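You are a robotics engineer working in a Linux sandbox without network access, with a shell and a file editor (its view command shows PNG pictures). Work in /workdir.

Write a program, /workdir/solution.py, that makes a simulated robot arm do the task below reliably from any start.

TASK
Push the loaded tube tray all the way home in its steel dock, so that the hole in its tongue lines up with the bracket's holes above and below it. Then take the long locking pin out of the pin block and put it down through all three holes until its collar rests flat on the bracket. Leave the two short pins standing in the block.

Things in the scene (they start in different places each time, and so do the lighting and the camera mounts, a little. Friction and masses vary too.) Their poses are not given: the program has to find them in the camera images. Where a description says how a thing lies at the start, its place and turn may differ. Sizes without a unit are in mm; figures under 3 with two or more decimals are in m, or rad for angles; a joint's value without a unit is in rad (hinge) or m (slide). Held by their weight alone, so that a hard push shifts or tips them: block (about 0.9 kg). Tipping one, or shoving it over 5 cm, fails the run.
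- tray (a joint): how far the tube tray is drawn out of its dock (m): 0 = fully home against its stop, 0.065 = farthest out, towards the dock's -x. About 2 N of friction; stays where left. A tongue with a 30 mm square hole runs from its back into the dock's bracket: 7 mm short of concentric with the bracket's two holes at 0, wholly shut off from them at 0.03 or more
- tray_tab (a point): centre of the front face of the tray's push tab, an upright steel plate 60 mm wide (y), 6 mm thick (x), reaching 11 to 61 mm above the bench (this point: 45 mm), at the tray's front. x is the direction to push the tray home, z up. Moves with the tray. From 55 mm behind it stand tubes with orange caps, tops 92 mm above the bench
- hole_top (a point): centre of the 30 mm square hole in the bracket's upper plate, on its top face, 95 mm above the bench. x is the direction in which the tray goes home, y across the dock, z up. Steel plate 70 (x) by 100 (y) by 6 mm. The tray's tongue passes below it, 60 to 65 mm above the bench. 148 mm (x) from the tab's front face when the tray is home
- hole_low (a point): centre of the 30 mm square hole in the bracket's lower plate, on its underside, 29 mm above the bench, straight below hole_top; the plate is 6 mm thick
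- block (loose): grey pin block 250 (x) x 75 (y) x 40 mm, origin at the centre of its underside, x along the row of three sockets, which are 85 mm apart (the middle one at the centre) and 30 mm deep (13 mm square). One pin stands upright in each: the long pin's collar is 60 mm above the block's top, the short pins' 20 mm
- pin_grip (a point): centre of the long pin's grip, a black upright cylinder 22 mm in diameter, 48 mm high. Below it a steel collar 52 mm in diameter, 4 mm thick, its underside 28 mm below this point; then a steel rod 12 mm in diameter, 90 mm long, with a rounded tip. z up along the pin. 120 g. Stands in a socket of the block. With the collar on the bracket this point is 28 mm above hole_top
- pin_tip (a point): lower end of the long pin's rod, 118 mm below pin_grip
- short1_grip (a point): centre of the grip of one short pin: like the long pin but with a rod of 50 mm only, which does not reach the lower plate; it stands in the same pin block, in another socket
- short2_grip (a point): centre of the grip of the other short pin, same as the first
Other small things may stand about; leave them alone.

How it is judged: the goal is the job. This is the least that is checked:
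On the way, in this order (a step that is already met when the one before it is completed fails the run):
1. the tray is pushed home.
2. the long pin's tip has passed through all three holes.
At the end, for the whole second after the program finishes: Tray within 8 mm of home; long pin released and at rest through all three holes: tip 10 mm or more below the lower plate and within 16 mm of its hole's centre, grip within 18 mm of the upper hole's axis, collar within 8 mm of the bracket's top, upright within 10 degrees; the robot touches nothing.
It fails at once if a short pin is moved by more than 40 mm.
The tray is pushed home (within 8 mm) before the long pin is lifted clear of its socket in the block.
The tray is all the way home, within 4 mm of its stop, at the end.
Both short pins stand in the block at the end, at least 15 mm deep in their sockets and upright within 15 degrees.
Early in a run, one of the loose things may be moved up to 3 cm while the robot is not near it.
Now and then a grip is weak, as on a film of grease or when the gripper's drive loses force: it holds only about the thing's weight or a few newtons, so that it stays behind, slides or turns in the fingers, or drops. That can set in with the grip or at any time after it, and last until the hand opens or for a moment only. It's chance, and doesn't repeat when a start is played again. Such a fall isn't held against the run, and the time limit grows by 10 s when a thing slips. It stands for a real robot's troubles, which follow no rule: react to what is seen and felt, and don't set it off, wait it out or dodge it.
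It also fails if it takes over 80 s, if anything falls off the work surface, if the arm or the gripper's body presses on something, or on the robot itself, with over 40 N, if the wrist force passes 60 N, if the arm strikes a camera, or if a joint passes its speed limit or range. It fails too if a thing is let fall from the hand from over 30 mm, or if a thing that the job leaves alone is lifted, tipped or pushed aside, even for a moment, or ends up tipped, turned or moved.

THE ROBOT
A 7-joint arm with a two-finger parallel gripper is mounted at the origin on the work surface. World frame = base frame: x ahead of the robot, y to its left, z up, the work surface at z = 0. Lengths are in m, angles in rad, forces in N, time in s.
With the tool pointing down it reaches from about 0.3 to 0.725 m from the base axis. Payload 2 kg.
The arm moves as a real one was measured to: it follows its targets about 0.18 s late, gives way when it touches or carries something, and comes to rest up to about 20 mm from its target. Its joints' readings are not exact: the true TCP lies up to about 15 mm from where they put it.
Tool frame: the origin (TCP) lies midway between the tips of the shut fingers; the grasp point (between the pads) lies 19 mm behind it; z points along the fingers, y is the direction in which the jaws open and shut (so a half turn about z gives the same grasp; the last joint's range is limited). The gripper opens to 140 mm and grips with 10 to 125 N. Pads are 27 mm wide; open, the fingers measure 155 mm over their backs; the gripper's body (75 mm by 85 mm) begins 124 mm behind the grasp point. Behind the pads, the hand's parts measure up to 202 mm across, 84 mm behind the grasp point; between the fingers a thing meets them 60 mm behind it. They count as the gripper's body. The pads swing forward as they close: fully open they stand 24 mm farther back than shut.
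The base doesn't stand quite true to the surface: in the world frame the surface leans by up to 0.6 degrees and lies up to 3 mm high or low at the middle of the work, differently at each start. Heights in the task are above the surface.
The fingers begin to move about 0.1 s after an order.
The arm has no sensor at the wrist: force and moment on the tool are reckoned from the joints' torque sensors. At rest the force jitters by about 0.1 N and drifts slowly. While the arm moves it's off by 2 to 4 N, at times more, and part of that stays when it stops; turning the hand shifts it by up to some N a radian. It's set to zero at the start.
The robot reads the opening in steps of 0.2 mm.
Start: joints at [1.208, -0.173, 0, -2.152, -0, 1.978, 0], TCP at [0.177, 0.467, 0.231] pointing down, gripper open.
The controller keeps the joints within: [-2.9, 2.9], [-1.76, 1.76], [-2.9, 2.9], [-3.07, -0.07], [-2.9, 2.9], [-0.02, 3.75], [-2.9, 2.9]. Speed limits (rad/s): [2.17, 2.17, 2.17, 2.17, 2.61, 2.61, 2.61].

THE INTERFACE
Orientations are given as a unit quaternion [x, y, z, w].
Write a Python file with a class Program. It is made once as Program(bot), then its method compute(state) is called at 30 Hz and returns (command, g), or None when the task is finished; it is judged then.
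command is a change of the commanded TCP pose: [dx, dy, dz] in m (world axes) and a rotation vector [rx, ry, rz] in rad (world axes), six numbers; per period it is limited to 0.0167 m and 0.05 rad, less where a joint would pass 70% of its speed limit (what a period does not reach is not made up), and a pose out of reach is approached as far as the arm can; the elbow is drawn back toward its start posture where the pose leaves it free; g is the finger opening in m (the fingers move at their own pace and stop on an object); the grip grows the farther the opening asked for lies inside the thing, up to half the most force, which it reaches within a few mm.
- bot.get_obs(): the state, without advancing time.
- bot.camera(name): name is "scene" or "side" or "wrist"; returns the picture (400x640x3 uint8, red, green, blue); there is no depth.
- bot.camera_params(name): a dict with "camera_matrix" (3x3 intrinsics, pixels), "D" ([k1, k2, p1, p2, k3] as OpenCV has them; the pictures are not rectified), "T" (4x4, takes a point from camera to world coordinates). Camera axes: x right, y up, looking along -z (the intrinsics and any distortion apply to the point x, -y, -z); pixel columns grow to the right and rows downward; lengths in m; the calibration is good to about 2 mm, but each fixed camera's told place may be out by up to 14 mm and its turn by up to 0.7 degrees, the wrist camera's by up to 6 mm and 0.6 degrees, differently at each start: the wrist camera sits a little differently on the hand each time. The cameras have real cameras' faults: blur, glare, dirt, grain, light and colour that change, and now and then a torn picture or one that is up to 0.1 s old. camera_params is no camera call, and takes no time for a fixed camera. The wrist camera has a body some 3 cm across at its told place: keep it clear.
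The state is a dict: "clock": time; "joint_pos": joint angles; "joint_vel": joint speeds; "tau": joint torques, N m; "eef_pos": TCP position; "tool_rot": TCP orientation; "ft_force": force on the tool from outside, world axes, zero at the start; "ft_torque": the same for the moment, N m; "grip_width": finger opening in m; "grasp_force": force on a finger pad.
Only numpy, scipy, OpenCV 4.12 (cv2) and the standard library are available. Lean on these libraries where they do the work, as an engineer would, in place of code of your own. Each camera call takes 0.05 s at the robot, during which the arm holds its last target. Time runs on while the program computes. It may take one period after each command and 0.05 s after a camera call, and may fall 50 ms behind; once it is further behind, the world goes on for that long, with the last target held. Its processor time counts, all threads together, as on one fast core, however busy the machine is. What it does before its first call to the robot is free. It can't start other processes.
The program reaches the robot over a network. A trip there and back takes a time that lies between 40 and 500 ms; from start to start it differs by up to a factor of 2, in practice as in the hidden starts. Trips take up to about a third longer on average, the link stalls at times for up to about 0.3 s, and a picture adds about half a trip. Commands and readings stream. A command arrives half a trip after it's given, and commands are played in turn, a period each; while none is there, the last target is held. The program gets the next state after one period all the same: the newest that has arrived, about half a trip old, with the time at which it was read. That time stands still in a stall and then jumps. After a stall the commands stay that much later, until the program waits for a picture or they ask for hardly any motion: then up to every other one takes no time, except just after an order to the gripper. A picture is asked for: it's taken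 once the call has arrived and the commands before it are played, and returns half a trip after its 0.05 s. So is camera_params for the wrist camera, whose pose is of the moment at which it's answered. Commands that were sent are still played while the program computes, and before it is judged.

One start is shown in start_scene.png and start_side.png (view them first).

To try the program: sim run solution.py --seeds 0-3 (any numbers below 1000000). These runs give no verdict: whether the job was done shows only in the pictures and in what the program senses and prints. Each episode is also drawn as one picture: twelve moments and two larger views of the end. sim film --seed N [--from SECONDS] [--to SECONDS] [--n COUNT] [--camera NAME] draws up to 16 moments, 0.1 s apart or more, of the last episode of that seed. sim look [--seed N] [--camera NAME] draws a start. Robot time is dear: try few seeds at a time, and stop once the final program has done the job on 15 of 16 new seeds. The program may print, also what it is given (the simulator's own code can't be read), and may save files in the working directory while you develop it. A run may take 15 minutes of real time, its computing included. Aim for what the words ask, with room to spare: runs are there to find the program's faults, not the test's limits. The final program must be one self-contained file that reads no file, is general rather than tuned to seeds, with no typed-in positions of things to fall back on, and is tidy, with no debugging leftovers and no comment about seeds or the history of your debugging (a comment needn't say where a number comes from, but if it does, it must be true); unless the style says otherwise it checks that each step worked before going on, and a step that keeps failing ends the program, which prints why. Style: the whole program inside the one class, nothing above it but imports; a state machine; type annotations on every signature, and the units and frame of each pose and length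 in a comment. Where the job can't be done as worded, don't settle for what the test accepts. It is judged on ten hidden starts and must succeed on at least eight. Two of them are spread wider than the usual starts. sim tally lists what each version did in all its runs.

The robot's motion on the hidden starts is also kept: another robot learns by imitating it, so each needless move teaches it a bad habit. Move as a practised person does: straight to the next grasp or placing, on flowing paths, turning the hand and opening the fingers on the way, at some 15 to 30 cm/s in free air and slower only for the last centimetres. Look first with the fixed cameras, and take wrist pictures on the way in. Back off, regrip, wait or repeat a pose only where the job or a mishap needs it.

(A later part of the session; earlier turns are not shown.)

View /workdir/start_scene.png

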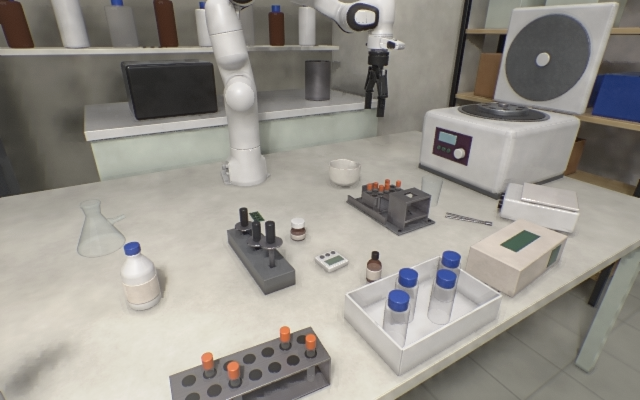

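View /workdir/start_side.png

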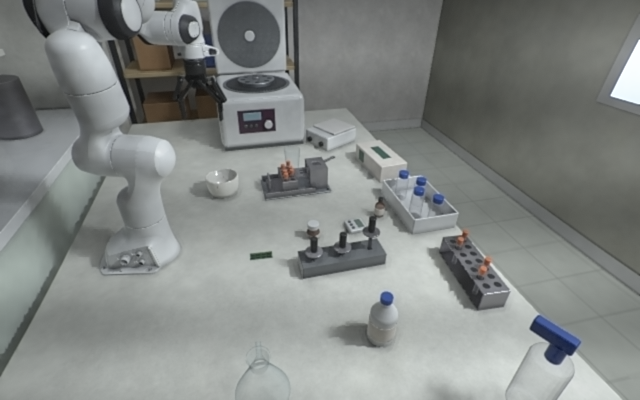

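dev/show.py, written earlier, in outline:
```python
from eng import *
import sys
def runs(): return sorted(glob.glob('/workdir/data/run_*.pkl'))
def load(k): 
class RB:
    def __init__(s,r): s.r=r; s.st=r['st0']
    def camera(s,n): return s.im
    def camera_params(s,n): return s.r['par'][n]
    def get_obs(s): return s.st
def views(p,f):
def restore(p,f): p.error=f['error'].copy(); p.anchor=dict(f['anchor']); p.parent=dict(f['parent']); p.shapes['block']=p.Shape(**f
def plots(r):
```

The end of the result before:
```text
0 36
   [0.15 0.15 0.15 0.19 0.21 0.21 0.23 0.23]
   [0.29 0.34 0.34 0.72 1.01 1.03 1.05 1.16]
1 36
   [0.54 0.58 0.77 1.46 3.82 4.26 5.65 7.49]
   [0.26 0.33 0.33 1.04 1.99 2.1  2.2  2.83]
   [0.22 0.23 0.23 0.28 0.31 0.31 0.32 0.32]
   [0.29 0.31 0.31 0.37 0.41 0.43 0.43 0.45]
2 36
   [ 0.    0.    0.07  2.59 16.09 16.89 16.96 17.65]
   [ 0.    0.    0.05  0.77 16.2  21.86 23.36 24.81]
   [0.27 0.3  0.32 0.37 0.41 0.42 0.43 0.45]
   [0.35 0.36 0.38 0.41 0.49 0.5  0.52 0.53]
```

```bash
cd /workdir/dev; cat > t8.py <<'E'
from show import *
n=0;bad=[]
for fn in runs():
    r=pickle.load(open(fn,'rb'))
    for cam in('scene','side'):
        I=[x[1] for x in r['pics'] if x[0]==cam]
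        if len(I)<3: continue
        G=[cv2.Sobel(cv2.GaussianBlur(i.astype(np.float32).mean(2),(0,0),1),-1,1,0) for i in I]; M=np.median(G,0)
        for k,g in enumerate(G):
            n+=1; S=np.array([cv2.blur((np.roll(g,s,1)*M).sum(1)[:,None],(1,9))[:,0] for s in range(-20,21)]); sh=S.argmax(0)-20
            if (sh[130:]!=0).sum()>10: bad.append((I[k],I[k-1])); print(fn[-10:],cam,k,sh[::16])
print(n,len(bad))
if bad: save('../pics/a.png',grid([x for b in bad[:3] for x in b],2))
E
python3 t8.py
```

```text
1.2456.pkl side 6 [ 0  0  0  0  0  0  0  0  0 -1 -1  0  0  0  0  0  0  0  0  0  0  0  0  0  0]
1.2954.pkl side 1 [0 0 0 7 0 0 0 0 0 0 0 0 0 0 0 0 0 0 0 0 0 0 0 0 0]
1.2866.pkl side 3 [ 0  0  1 -2  0  0  0  0  0  0  1  0  0  0  0  0  0  0  0  0  0  0  0  0  0]
1.2833.pkl scene 1 [0 0 0 0 0 0 0 0 0 0 0 0 0 0 0 0 0 0 0 0 0 0 0 0 0]
1.2863.pkl scene 1 [0 0 0 0 0 0 0 0 0 0 0 0 0 0 0 0 0 0 0 0 0 0 0 0 0]
1.2624.pkl side 1 [  0   0   0   0   0   0   3   0   0 -11   0   0   0   0   0   0   0   0   0   0   0   0   0   0   0]
1.2954.pkl side 4 [ 0  0  0  0  0  0  0  0  0  0 18  0  0  0  0  0  0  0  0  0  0  0  0  0  0]
308 7
```

```bash
cd /workdir; awk 'length>120' solution.py; sim run solution.py --seeds 2000-2007 | grep -v printed:
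```

```text
seed 2000: ran (21.83 s, 1.31 s of it while the program computed)
  peaks (forces smoothed over 0.04 s; joint_speed as a share of its limit): {'wrist_N': 15.63, 'joint_speed': 0.32}
    Done: the pin is seated, and the tray is seen 0.8 mm from its stop.
seed 2001: ran (22.77 s, 1.21 s of it while the program computed)
  peaks (forces smoothed over 0.04 s; joint_speed as a share of its limit): {'wrist_N': 18.52, 'joint_speed': 0.32}
    Done: the pin is seated, and the tray is seen 1.0 mm from its stop.
seed 2002: ran (25.21 s, 1.26 s of it while the program computed)
  peaks (forces smoothed over 0.04 s; joint_speed as a share of its limit): {'wrist_N': 18.0, 'joint_speed': 0.35}
    Done: the pin is seated, and the tray is seen 1.3 mm from its stop.
seed 2003: ran (23.52 s, 1.25 s of it while the program computed)
  peaks (forces smoothed over 0.04 s; joint_speed as a share of its limit): {'wrist_N': 15.92, 'joint_speed': 0.38}
    Done: the pin is seated, and the tray is seen 1.5 mm from its stop.
seed 2004: ran (24.34 s, 1.33 s of it while the program computed)
  peaks (forces smoothed over 0.04 s; joint_speed as a share of its limit): {'wrist_N': 20.68, 'joint_speed': 0.4}
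    Done: the pin is seated, and the tray is seen 0.2 mm from its stop.
seed 2005: ran (23.17 s, 1.31 s of it while the program computed)
  peaks (forces smoothed over 0.04 s; joint_speed as a share of its limit): {'wrist_N': 14.55, 'joint_speed': 0.33}
    Done: the pin is seated, and the tray is seen 2.2 mm from its stop.
seed 2006: ran (21.45 s, 1.29 s of it while the program computed)
  peaks (forces smoothed over 0.04 s; joint_speed as a share of its limit): {'wrist_N': 14.38, 'joint_speed': 0.29}
    Done: the pin is seated, and the tray is seen 0.8 mm from its stop.
seed 2007: ran (21.39 s, 1.23 s of it while the program computed)
  peaks (forces smoothed over 0.04 s; joint_speed as a share of its limit): {'wrist_N': 15.57, 'joint_speed': 0.3}
    Done: the pin is seated, and the tray is seen 0.1 mm from its stop.
seed 2000 drawn, picture: /workdir/pics/film_66_2000.png
seed 2001 drawn, picture: /workdir/pics/film_66_2001.png
seed 2002 drawn, picture: /workdir/pics/film_66_2002.png
seed 2003 drawn, picture: /workdir/pics/film_66_2003.png
seed 2004 drawn, picture: /workdir/pics/film_66_2004.png
seed 2005 drawn, picture: /workdir/pics/film_66_2005.png
seed 2006 drawn, picture: /workdir/pics/film_66_2006.png
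seed 2007 drawn, picture: /workdir/pics/film_66_2007.png
8 run
```

```bash
cd /workdir; sim run solution.py --seeds 2008-2015 | grep -v 'printed:\|drawn, pic'; python3 -c "
import cv2,glob,numpy as np
F=[glob.glob('pics/film_*_%d.png'%s)[0] for s in range(2000,2016)]
T=[]
for f in F:
    im=cv2.imread(f)[675:]; t=np.hstack([im[20:320,170:450],im[100:400,720:1100]]); cv2.putText(t,f[-8:-4],(4,18),0,.6,(0,0,255),2); T.append(t)
T+=[T[0]*0]*2
cv2.imwrite('pics/a.png',np.vstack([np.hstack(T[i:i+3]) for i in range(0,18,3)]))"; sim tally | tail -8
```

View /workdir/pics/a.png

```text
seed 2008: ran (26.82 s, 1.28 s of it while the program computed)
  peaks (forces smoothed over 0.04 s; joint_speed as a share of its limit): {'wrist_N': 16.97, 'joint_speed': 0.36}
    15.2 s: the grip was weak and has been taken anew
    Done: the pin is seated, and the tray is seen 0.5 mm from its stop.
seed 2009: ran (22.97 s, 1.35 s of it while the program computed)
  peaks (forces smoothed over 0.04 s; joint_speed as a share of its limit): {'wrist_N': 16.27, 'joint_speed': 0.27}
    Done: the pin is seated, and the tray is seen 0.1 mm from its stop.
seed 2010: ran (22.47 s, 1.31 s of it while the program computed)
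  peaks (forces smoothed over 0.04 s; joint_speed as a share of its limit): {'wrist_N': 16.79, 'joint_speed': 0.26}
    Done: the pin is seated, and the tray is seen 0.5 mm from its stop.
seed 2011: ran (23.86 s, 1.31 s of it while the program computed)
  peaks (forces smoothed over 0.04 s; joint_speed as a share of its limit): {'wrist_N': 15.42, 'joint_speed': 0.35}
    Done: the pin is seated, and the tray is seen 1.1 mm from its stop.
seed 2012: ran (21.47 s, 1.24 s of it while the program computed)
  peaks (forces smoothed over 0.04 s; joint_speed as a share of its limit): {'wrist_N': 14.19, 'joint_speed': 0.31}
    Done: the pin is seated, and the tray is seen 0.0 mm from its stop.
seed 2013: ran (23.6 s, 1.24 s of it while the program computed)
  peaks (forces smoothed over 0.04 s; joint_speed as a share of its limit): {'wrist_N': 14.68, 'joint_speed': 0.35}
    Done: the pin is seated, and the tray is seen 0.5 mm from its stop.
seed 2014: ran (20.23 s, 1.28 s of it while the program computed)
  peaks (forces smoothed over 0.04 s; joint_speed as a share of its limit): {'wrist_N': 13.58, 'joint_speed': 0.39}
    Done: the pin is seated, and the tray is seen 0.0 mm from its stop.
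seed 2015: ran (25.27 s, 1.32 s of it while the program computed)
  peaks (forces smoothed over 0.04 s; joint_speed as a share of its limit): {'wrist_N': 12.82, 'joint_speed': 0.42}
    Done: the pin is seated, and the tray is seen 1.7 mm from its stop.
8 run
version 12, dev/logged.py: 12 runs, on seeds 100-111; peak wrist force 21 N, highest fall 0 mm, largest shift of a thing to be left alone 3 mm
version 13, dev/dropped.py: 1 runs, on seeds 8; peak wrist force 18 N, highest fall 124 mm, largest shift of a thing to be left alone 24 mm
version 14, dev/dropped.py: 1 runs, on seeds 9; peak wrist force 16 N, highest fall 118 mm, largest shift of a thing to be left alone 23 mm
version 15, dev/logged.py: 4 runs, on seeds 100-101,103,109; peak wrist force 20 N, highest fall 0 mm, largest shift of a thing to be left alone 3 mm
version 16, dev/dropped.py: 1 runs, on seeds 10; peak wrist force 15 N, highest fall 0 mm, largest shift of a thing to be left alone 0 mm
version 17, dev/dropped.py: 1 runs, on seeds 11; peak wrist force 17 N, highest fall 0 mm, largest shift of a thing to be left alone 3 mm
version 18, dev/dropped.py: 1 runs, on seeds 12; peak wrist force 19 N, highest fall 66 mm, largest shift of a thing to be left alone 0 mm
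version 19, solution.py as it stands: 16 runs, on seeds 2000-2015; peak wrist force 21 N, highest fall 0 mm, largest shift of a thing to be left alone 3 mm
```

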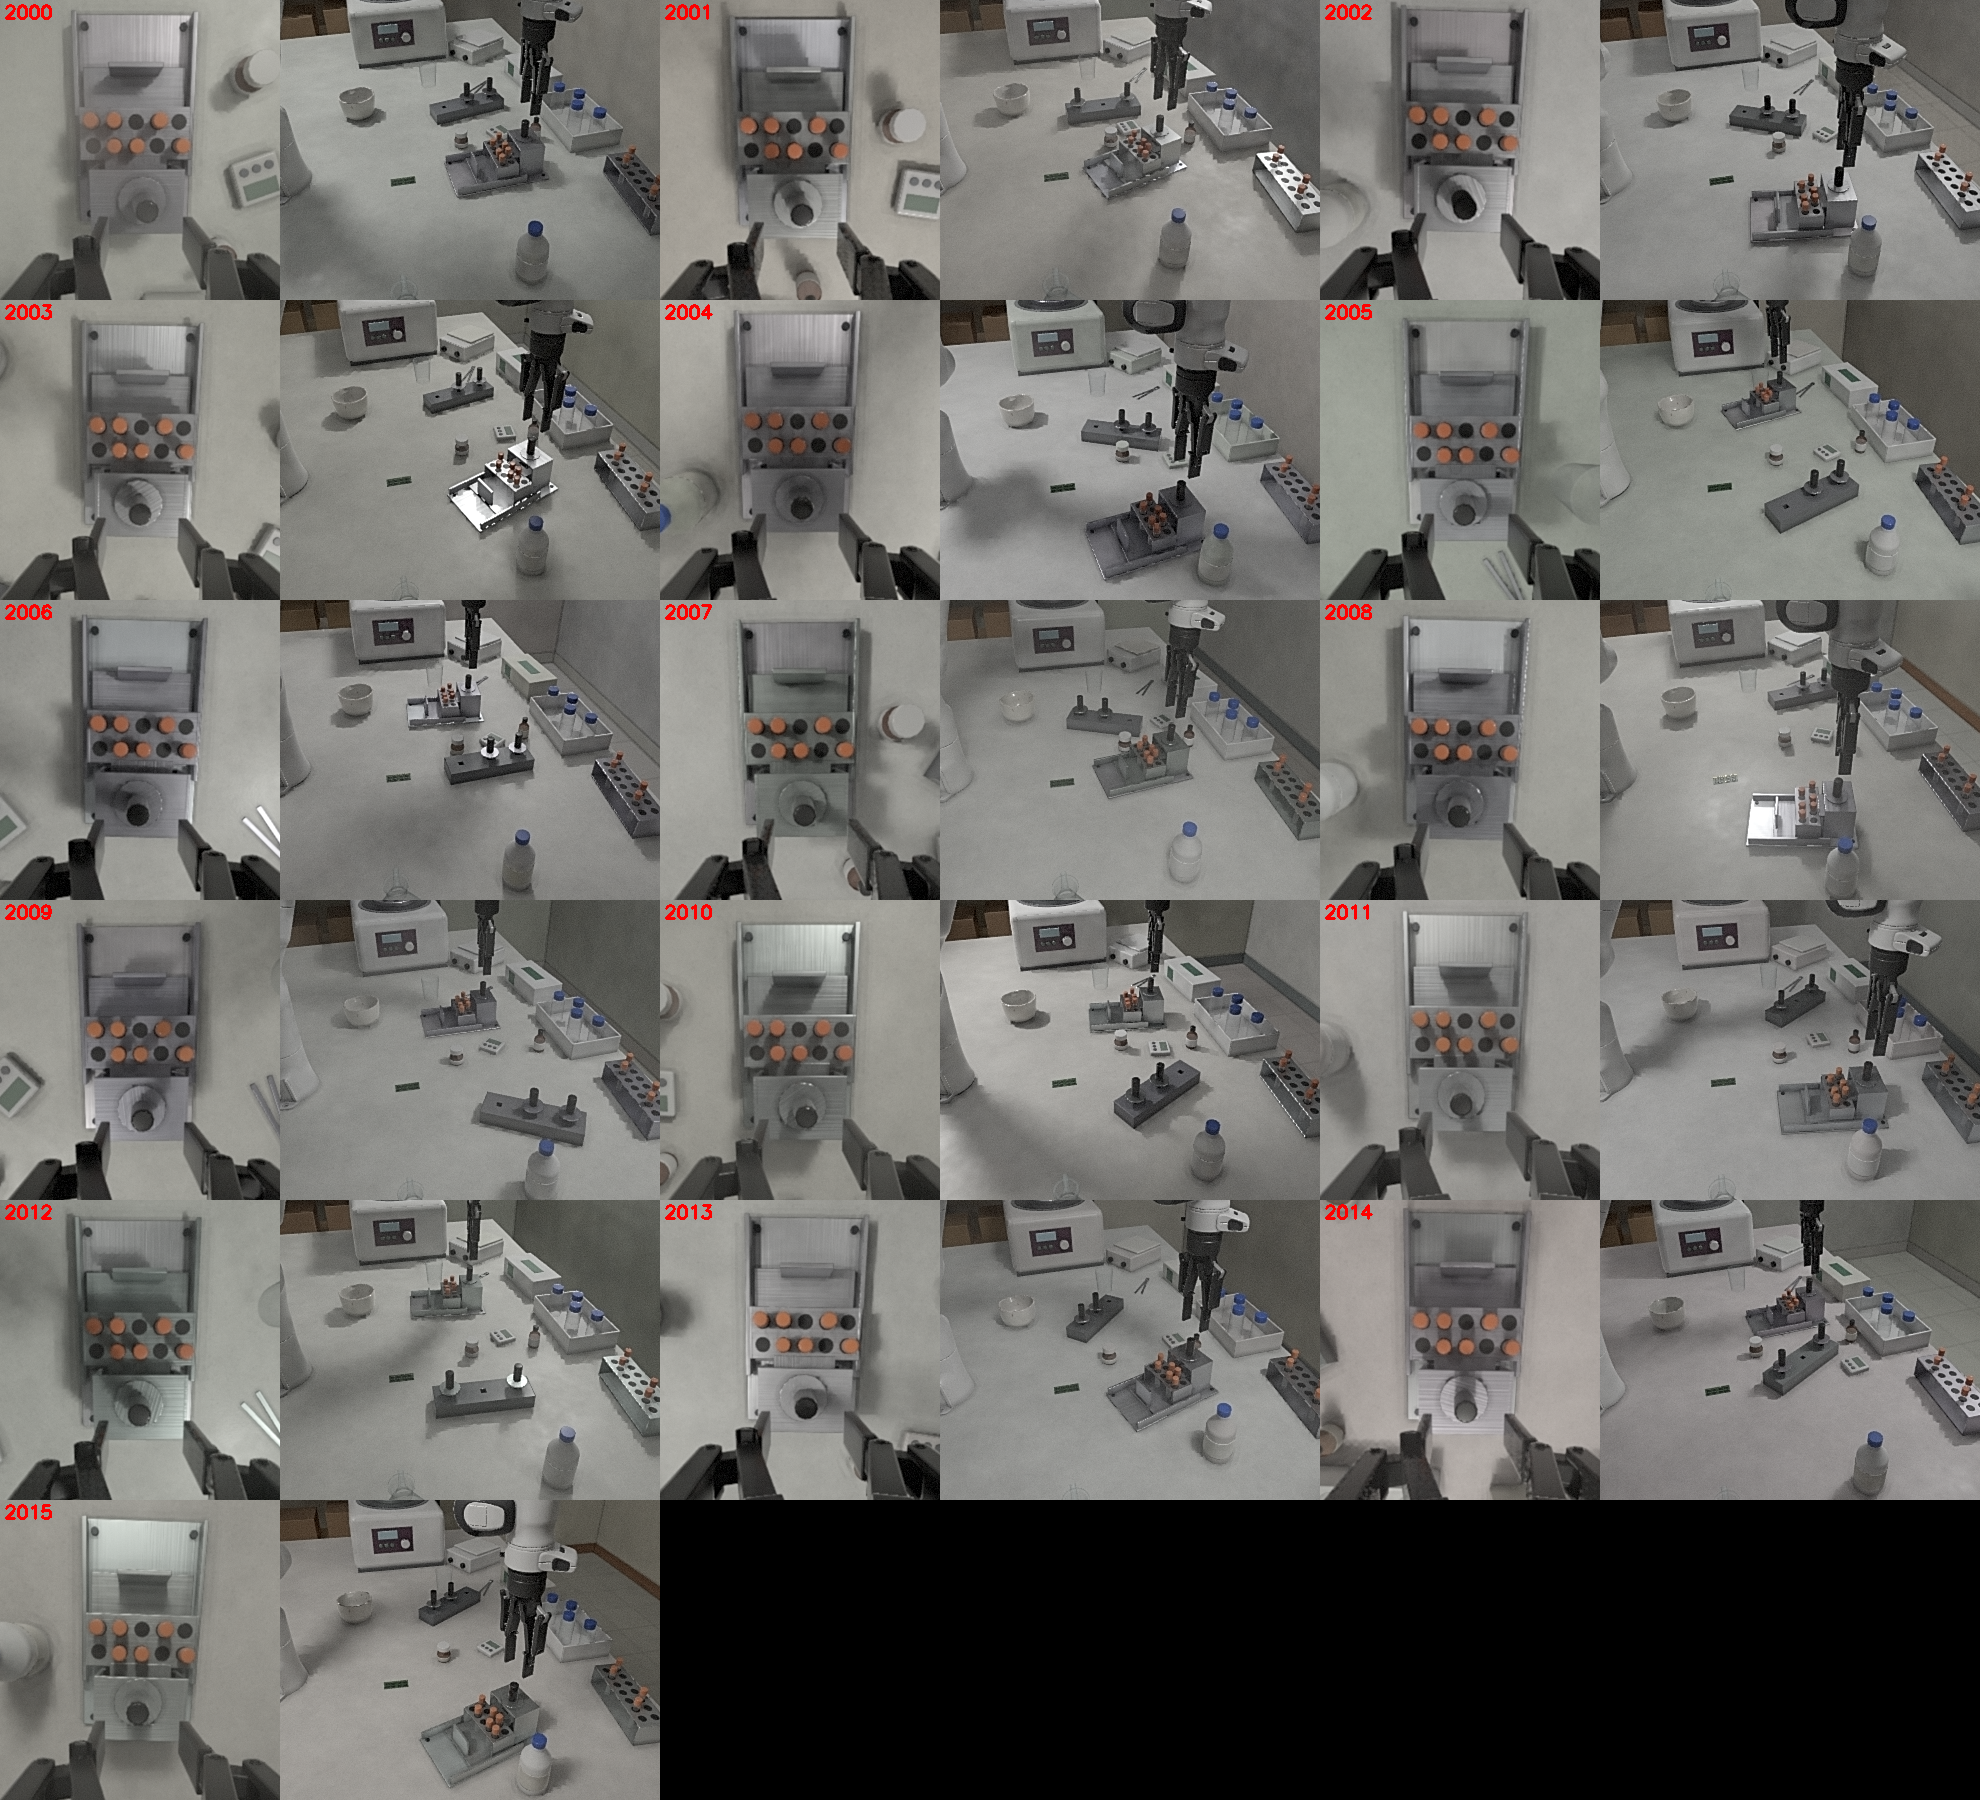

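```bash
cd /workdir; sim tally
```

```text
versions 1-7: 33 runs
version 8, dev/dropped.py: 1 runs, on seeds 5; peak wrist force 16 N, highest fall 93 mm, largest shift of a thing to be left alone 14 mm
version 9, dev/dropped.py: 1 runs, on seeds 6; peak wrist force 14 N, highest fall 0 mm, largest shift of a thing to be left alone 3 mm
version 10, dev/dropped.py: 1 runs, on seeds 7; peak wrist force 20 N, highest fall 115 mm, largest shift of a thing to be left alone 0 mm
version 11, dev/dropped.py: 1 runs, on seeds 8; peak wrist force 19 N, highest fall 216 mm, largest shift of a thing to be left alone 2 mm
version 12, dev/logged.py: 12 runs, on seeds 100-111; peak wrist force 21 N, highest fall 0 mm, largest shift of a thing to be left alone 3 mm
version 13, dev/dropped.py: 1 runs, on seeds 8; peak wrist force 18 N, highest fall 124 mm, largest shift of a thing to be left alone 24 mm
version 14, dev/dropped.py: 1 runs, on seeds 9; peak wrist force 16 N, highest fall 118 mm, largest shift of a thing to be left alone 23 mm
version 15, dev/logged.py: 4 runs, on seeds 100-101,103,109; peak wrist force 20 N, highest fall 0 mm, largest shift of a thing to be left alone 3 mm
version 16, dev/dropped.py: 1 runs, on seeds 10; peak wrist force 15 N, highest fall 0 mm, largest shift of a thing to be left alone 0 mm
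version 17, dev/dropped.py: 1 runs, on seeds 11; peak wrist force 17 N, highest fall 0 mm, largest shift of a thing to be left alone 3 mm
version 18, dev/dropped.py: 1 runs, on seeds 12; peak wrist force 19 N, highest fall 66 mm, largest shift of a thing to be left alone 0 mm
version 19, solution.py as it stands: 16 runs, on seeds 2000-2015; peak wrist force 21 N, highest fall 0 mm, largest shift of a thing to be left alone 3 mm
```

```bash
cd /workdir/dev; cat > t9.py <<'E'
from show import *
ims=[]
for tag,nm in (('1.2470','11'),('1.2631','6'),('1.2498','103'),('1.2623','10'),('1.2573','12')):
    r=load(tag); p=P2(RB(r)); F=r['fits']; out=[]
    for f in (F[0],F[1],F[-1]):
        V=views(p,f)[:2]; row=[]
        for x in (-85,0,85):
            if abs(x-F[1]['anchor']['pin'][0,3]*1e3)<1: continue
            restore(p,F[-1]); p.spread*=0; p.shapes['block']=p.shape(p.boxes([p.BLOCK])); p.shapes['pin']=p.shape(p.pin_solids(0,0,20))
            p.place('pin','block',p.pose((x/1e3,0,.088)),(.004,.004,0,0,0,0)); p.fit(V,('pin',)); row+=list(p.error[-6:-4]*1e3)
        out.append(row)
    out=np.array(out); print(nm,'before grasp',(out[1]-out[0]).round(1),'end',(out[2]-out[0]).round(1))
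    a,b=[[v[1] for v in f['views'] if v[0]=='scene'][0].astype(np.float32).mean(2) for f in (F[0],F[-1])]
    hp=lambda g:cv2.GaussianBlur(np.log(g+10),(0,0),.8)-cv2.GaussianBlur(np.log(g+10),(0,0),4)
    d=np.clip(np.abs(hp(a)-hp(b))*1500,0,255); ims.append(cv2.resize(np.dstack([np.maximum(d,a*.4),a*.4,a*.4]).astype(np.uint8)[130:340,80:540],None,fx=2,fy=2))
save('../pics/a.png',grid(ims,2))
E
python3 t9.py
```

View /workdir/pics/a.png

```text
11 before grasp [-0.  0. -0. -0.] end [ 0.  -0.1 -1.4 -1.4]
6 before grasp [-0.  -0.   0.1  0.1] end [-1.5 -1.3 -1.3 -1.1]
103 before grasp [-0.1  1.8  0.2 -0.1] end [-0.1  0.4  0.  -1.4]
10 before grasp [ 0.2 -0.2 -0.   0.1] end [-0.  -0.4  0.  -0.2]
12 before grasp [ 0. -0.  0.  0.] end [ 0.1 -0.   0.1 -0.5]
```

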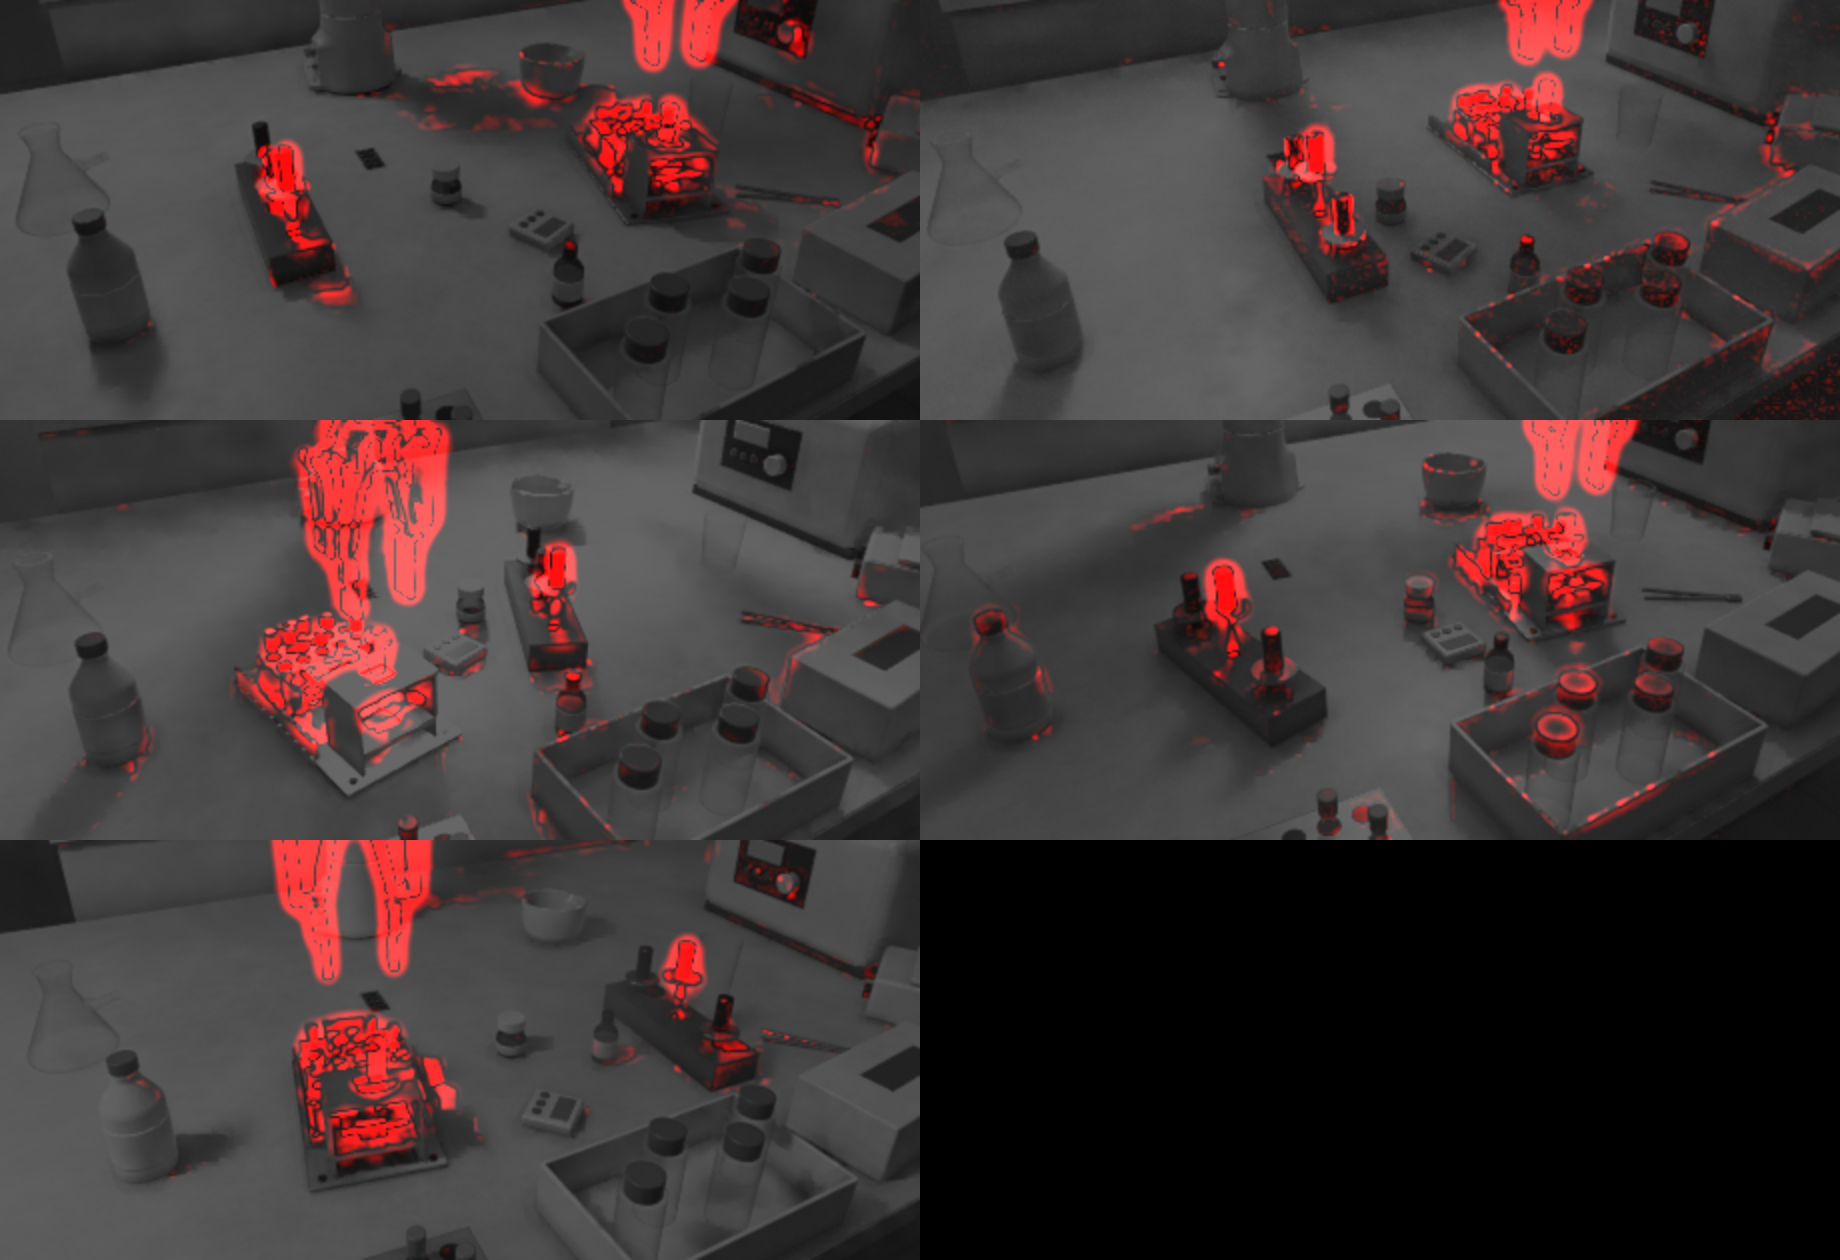

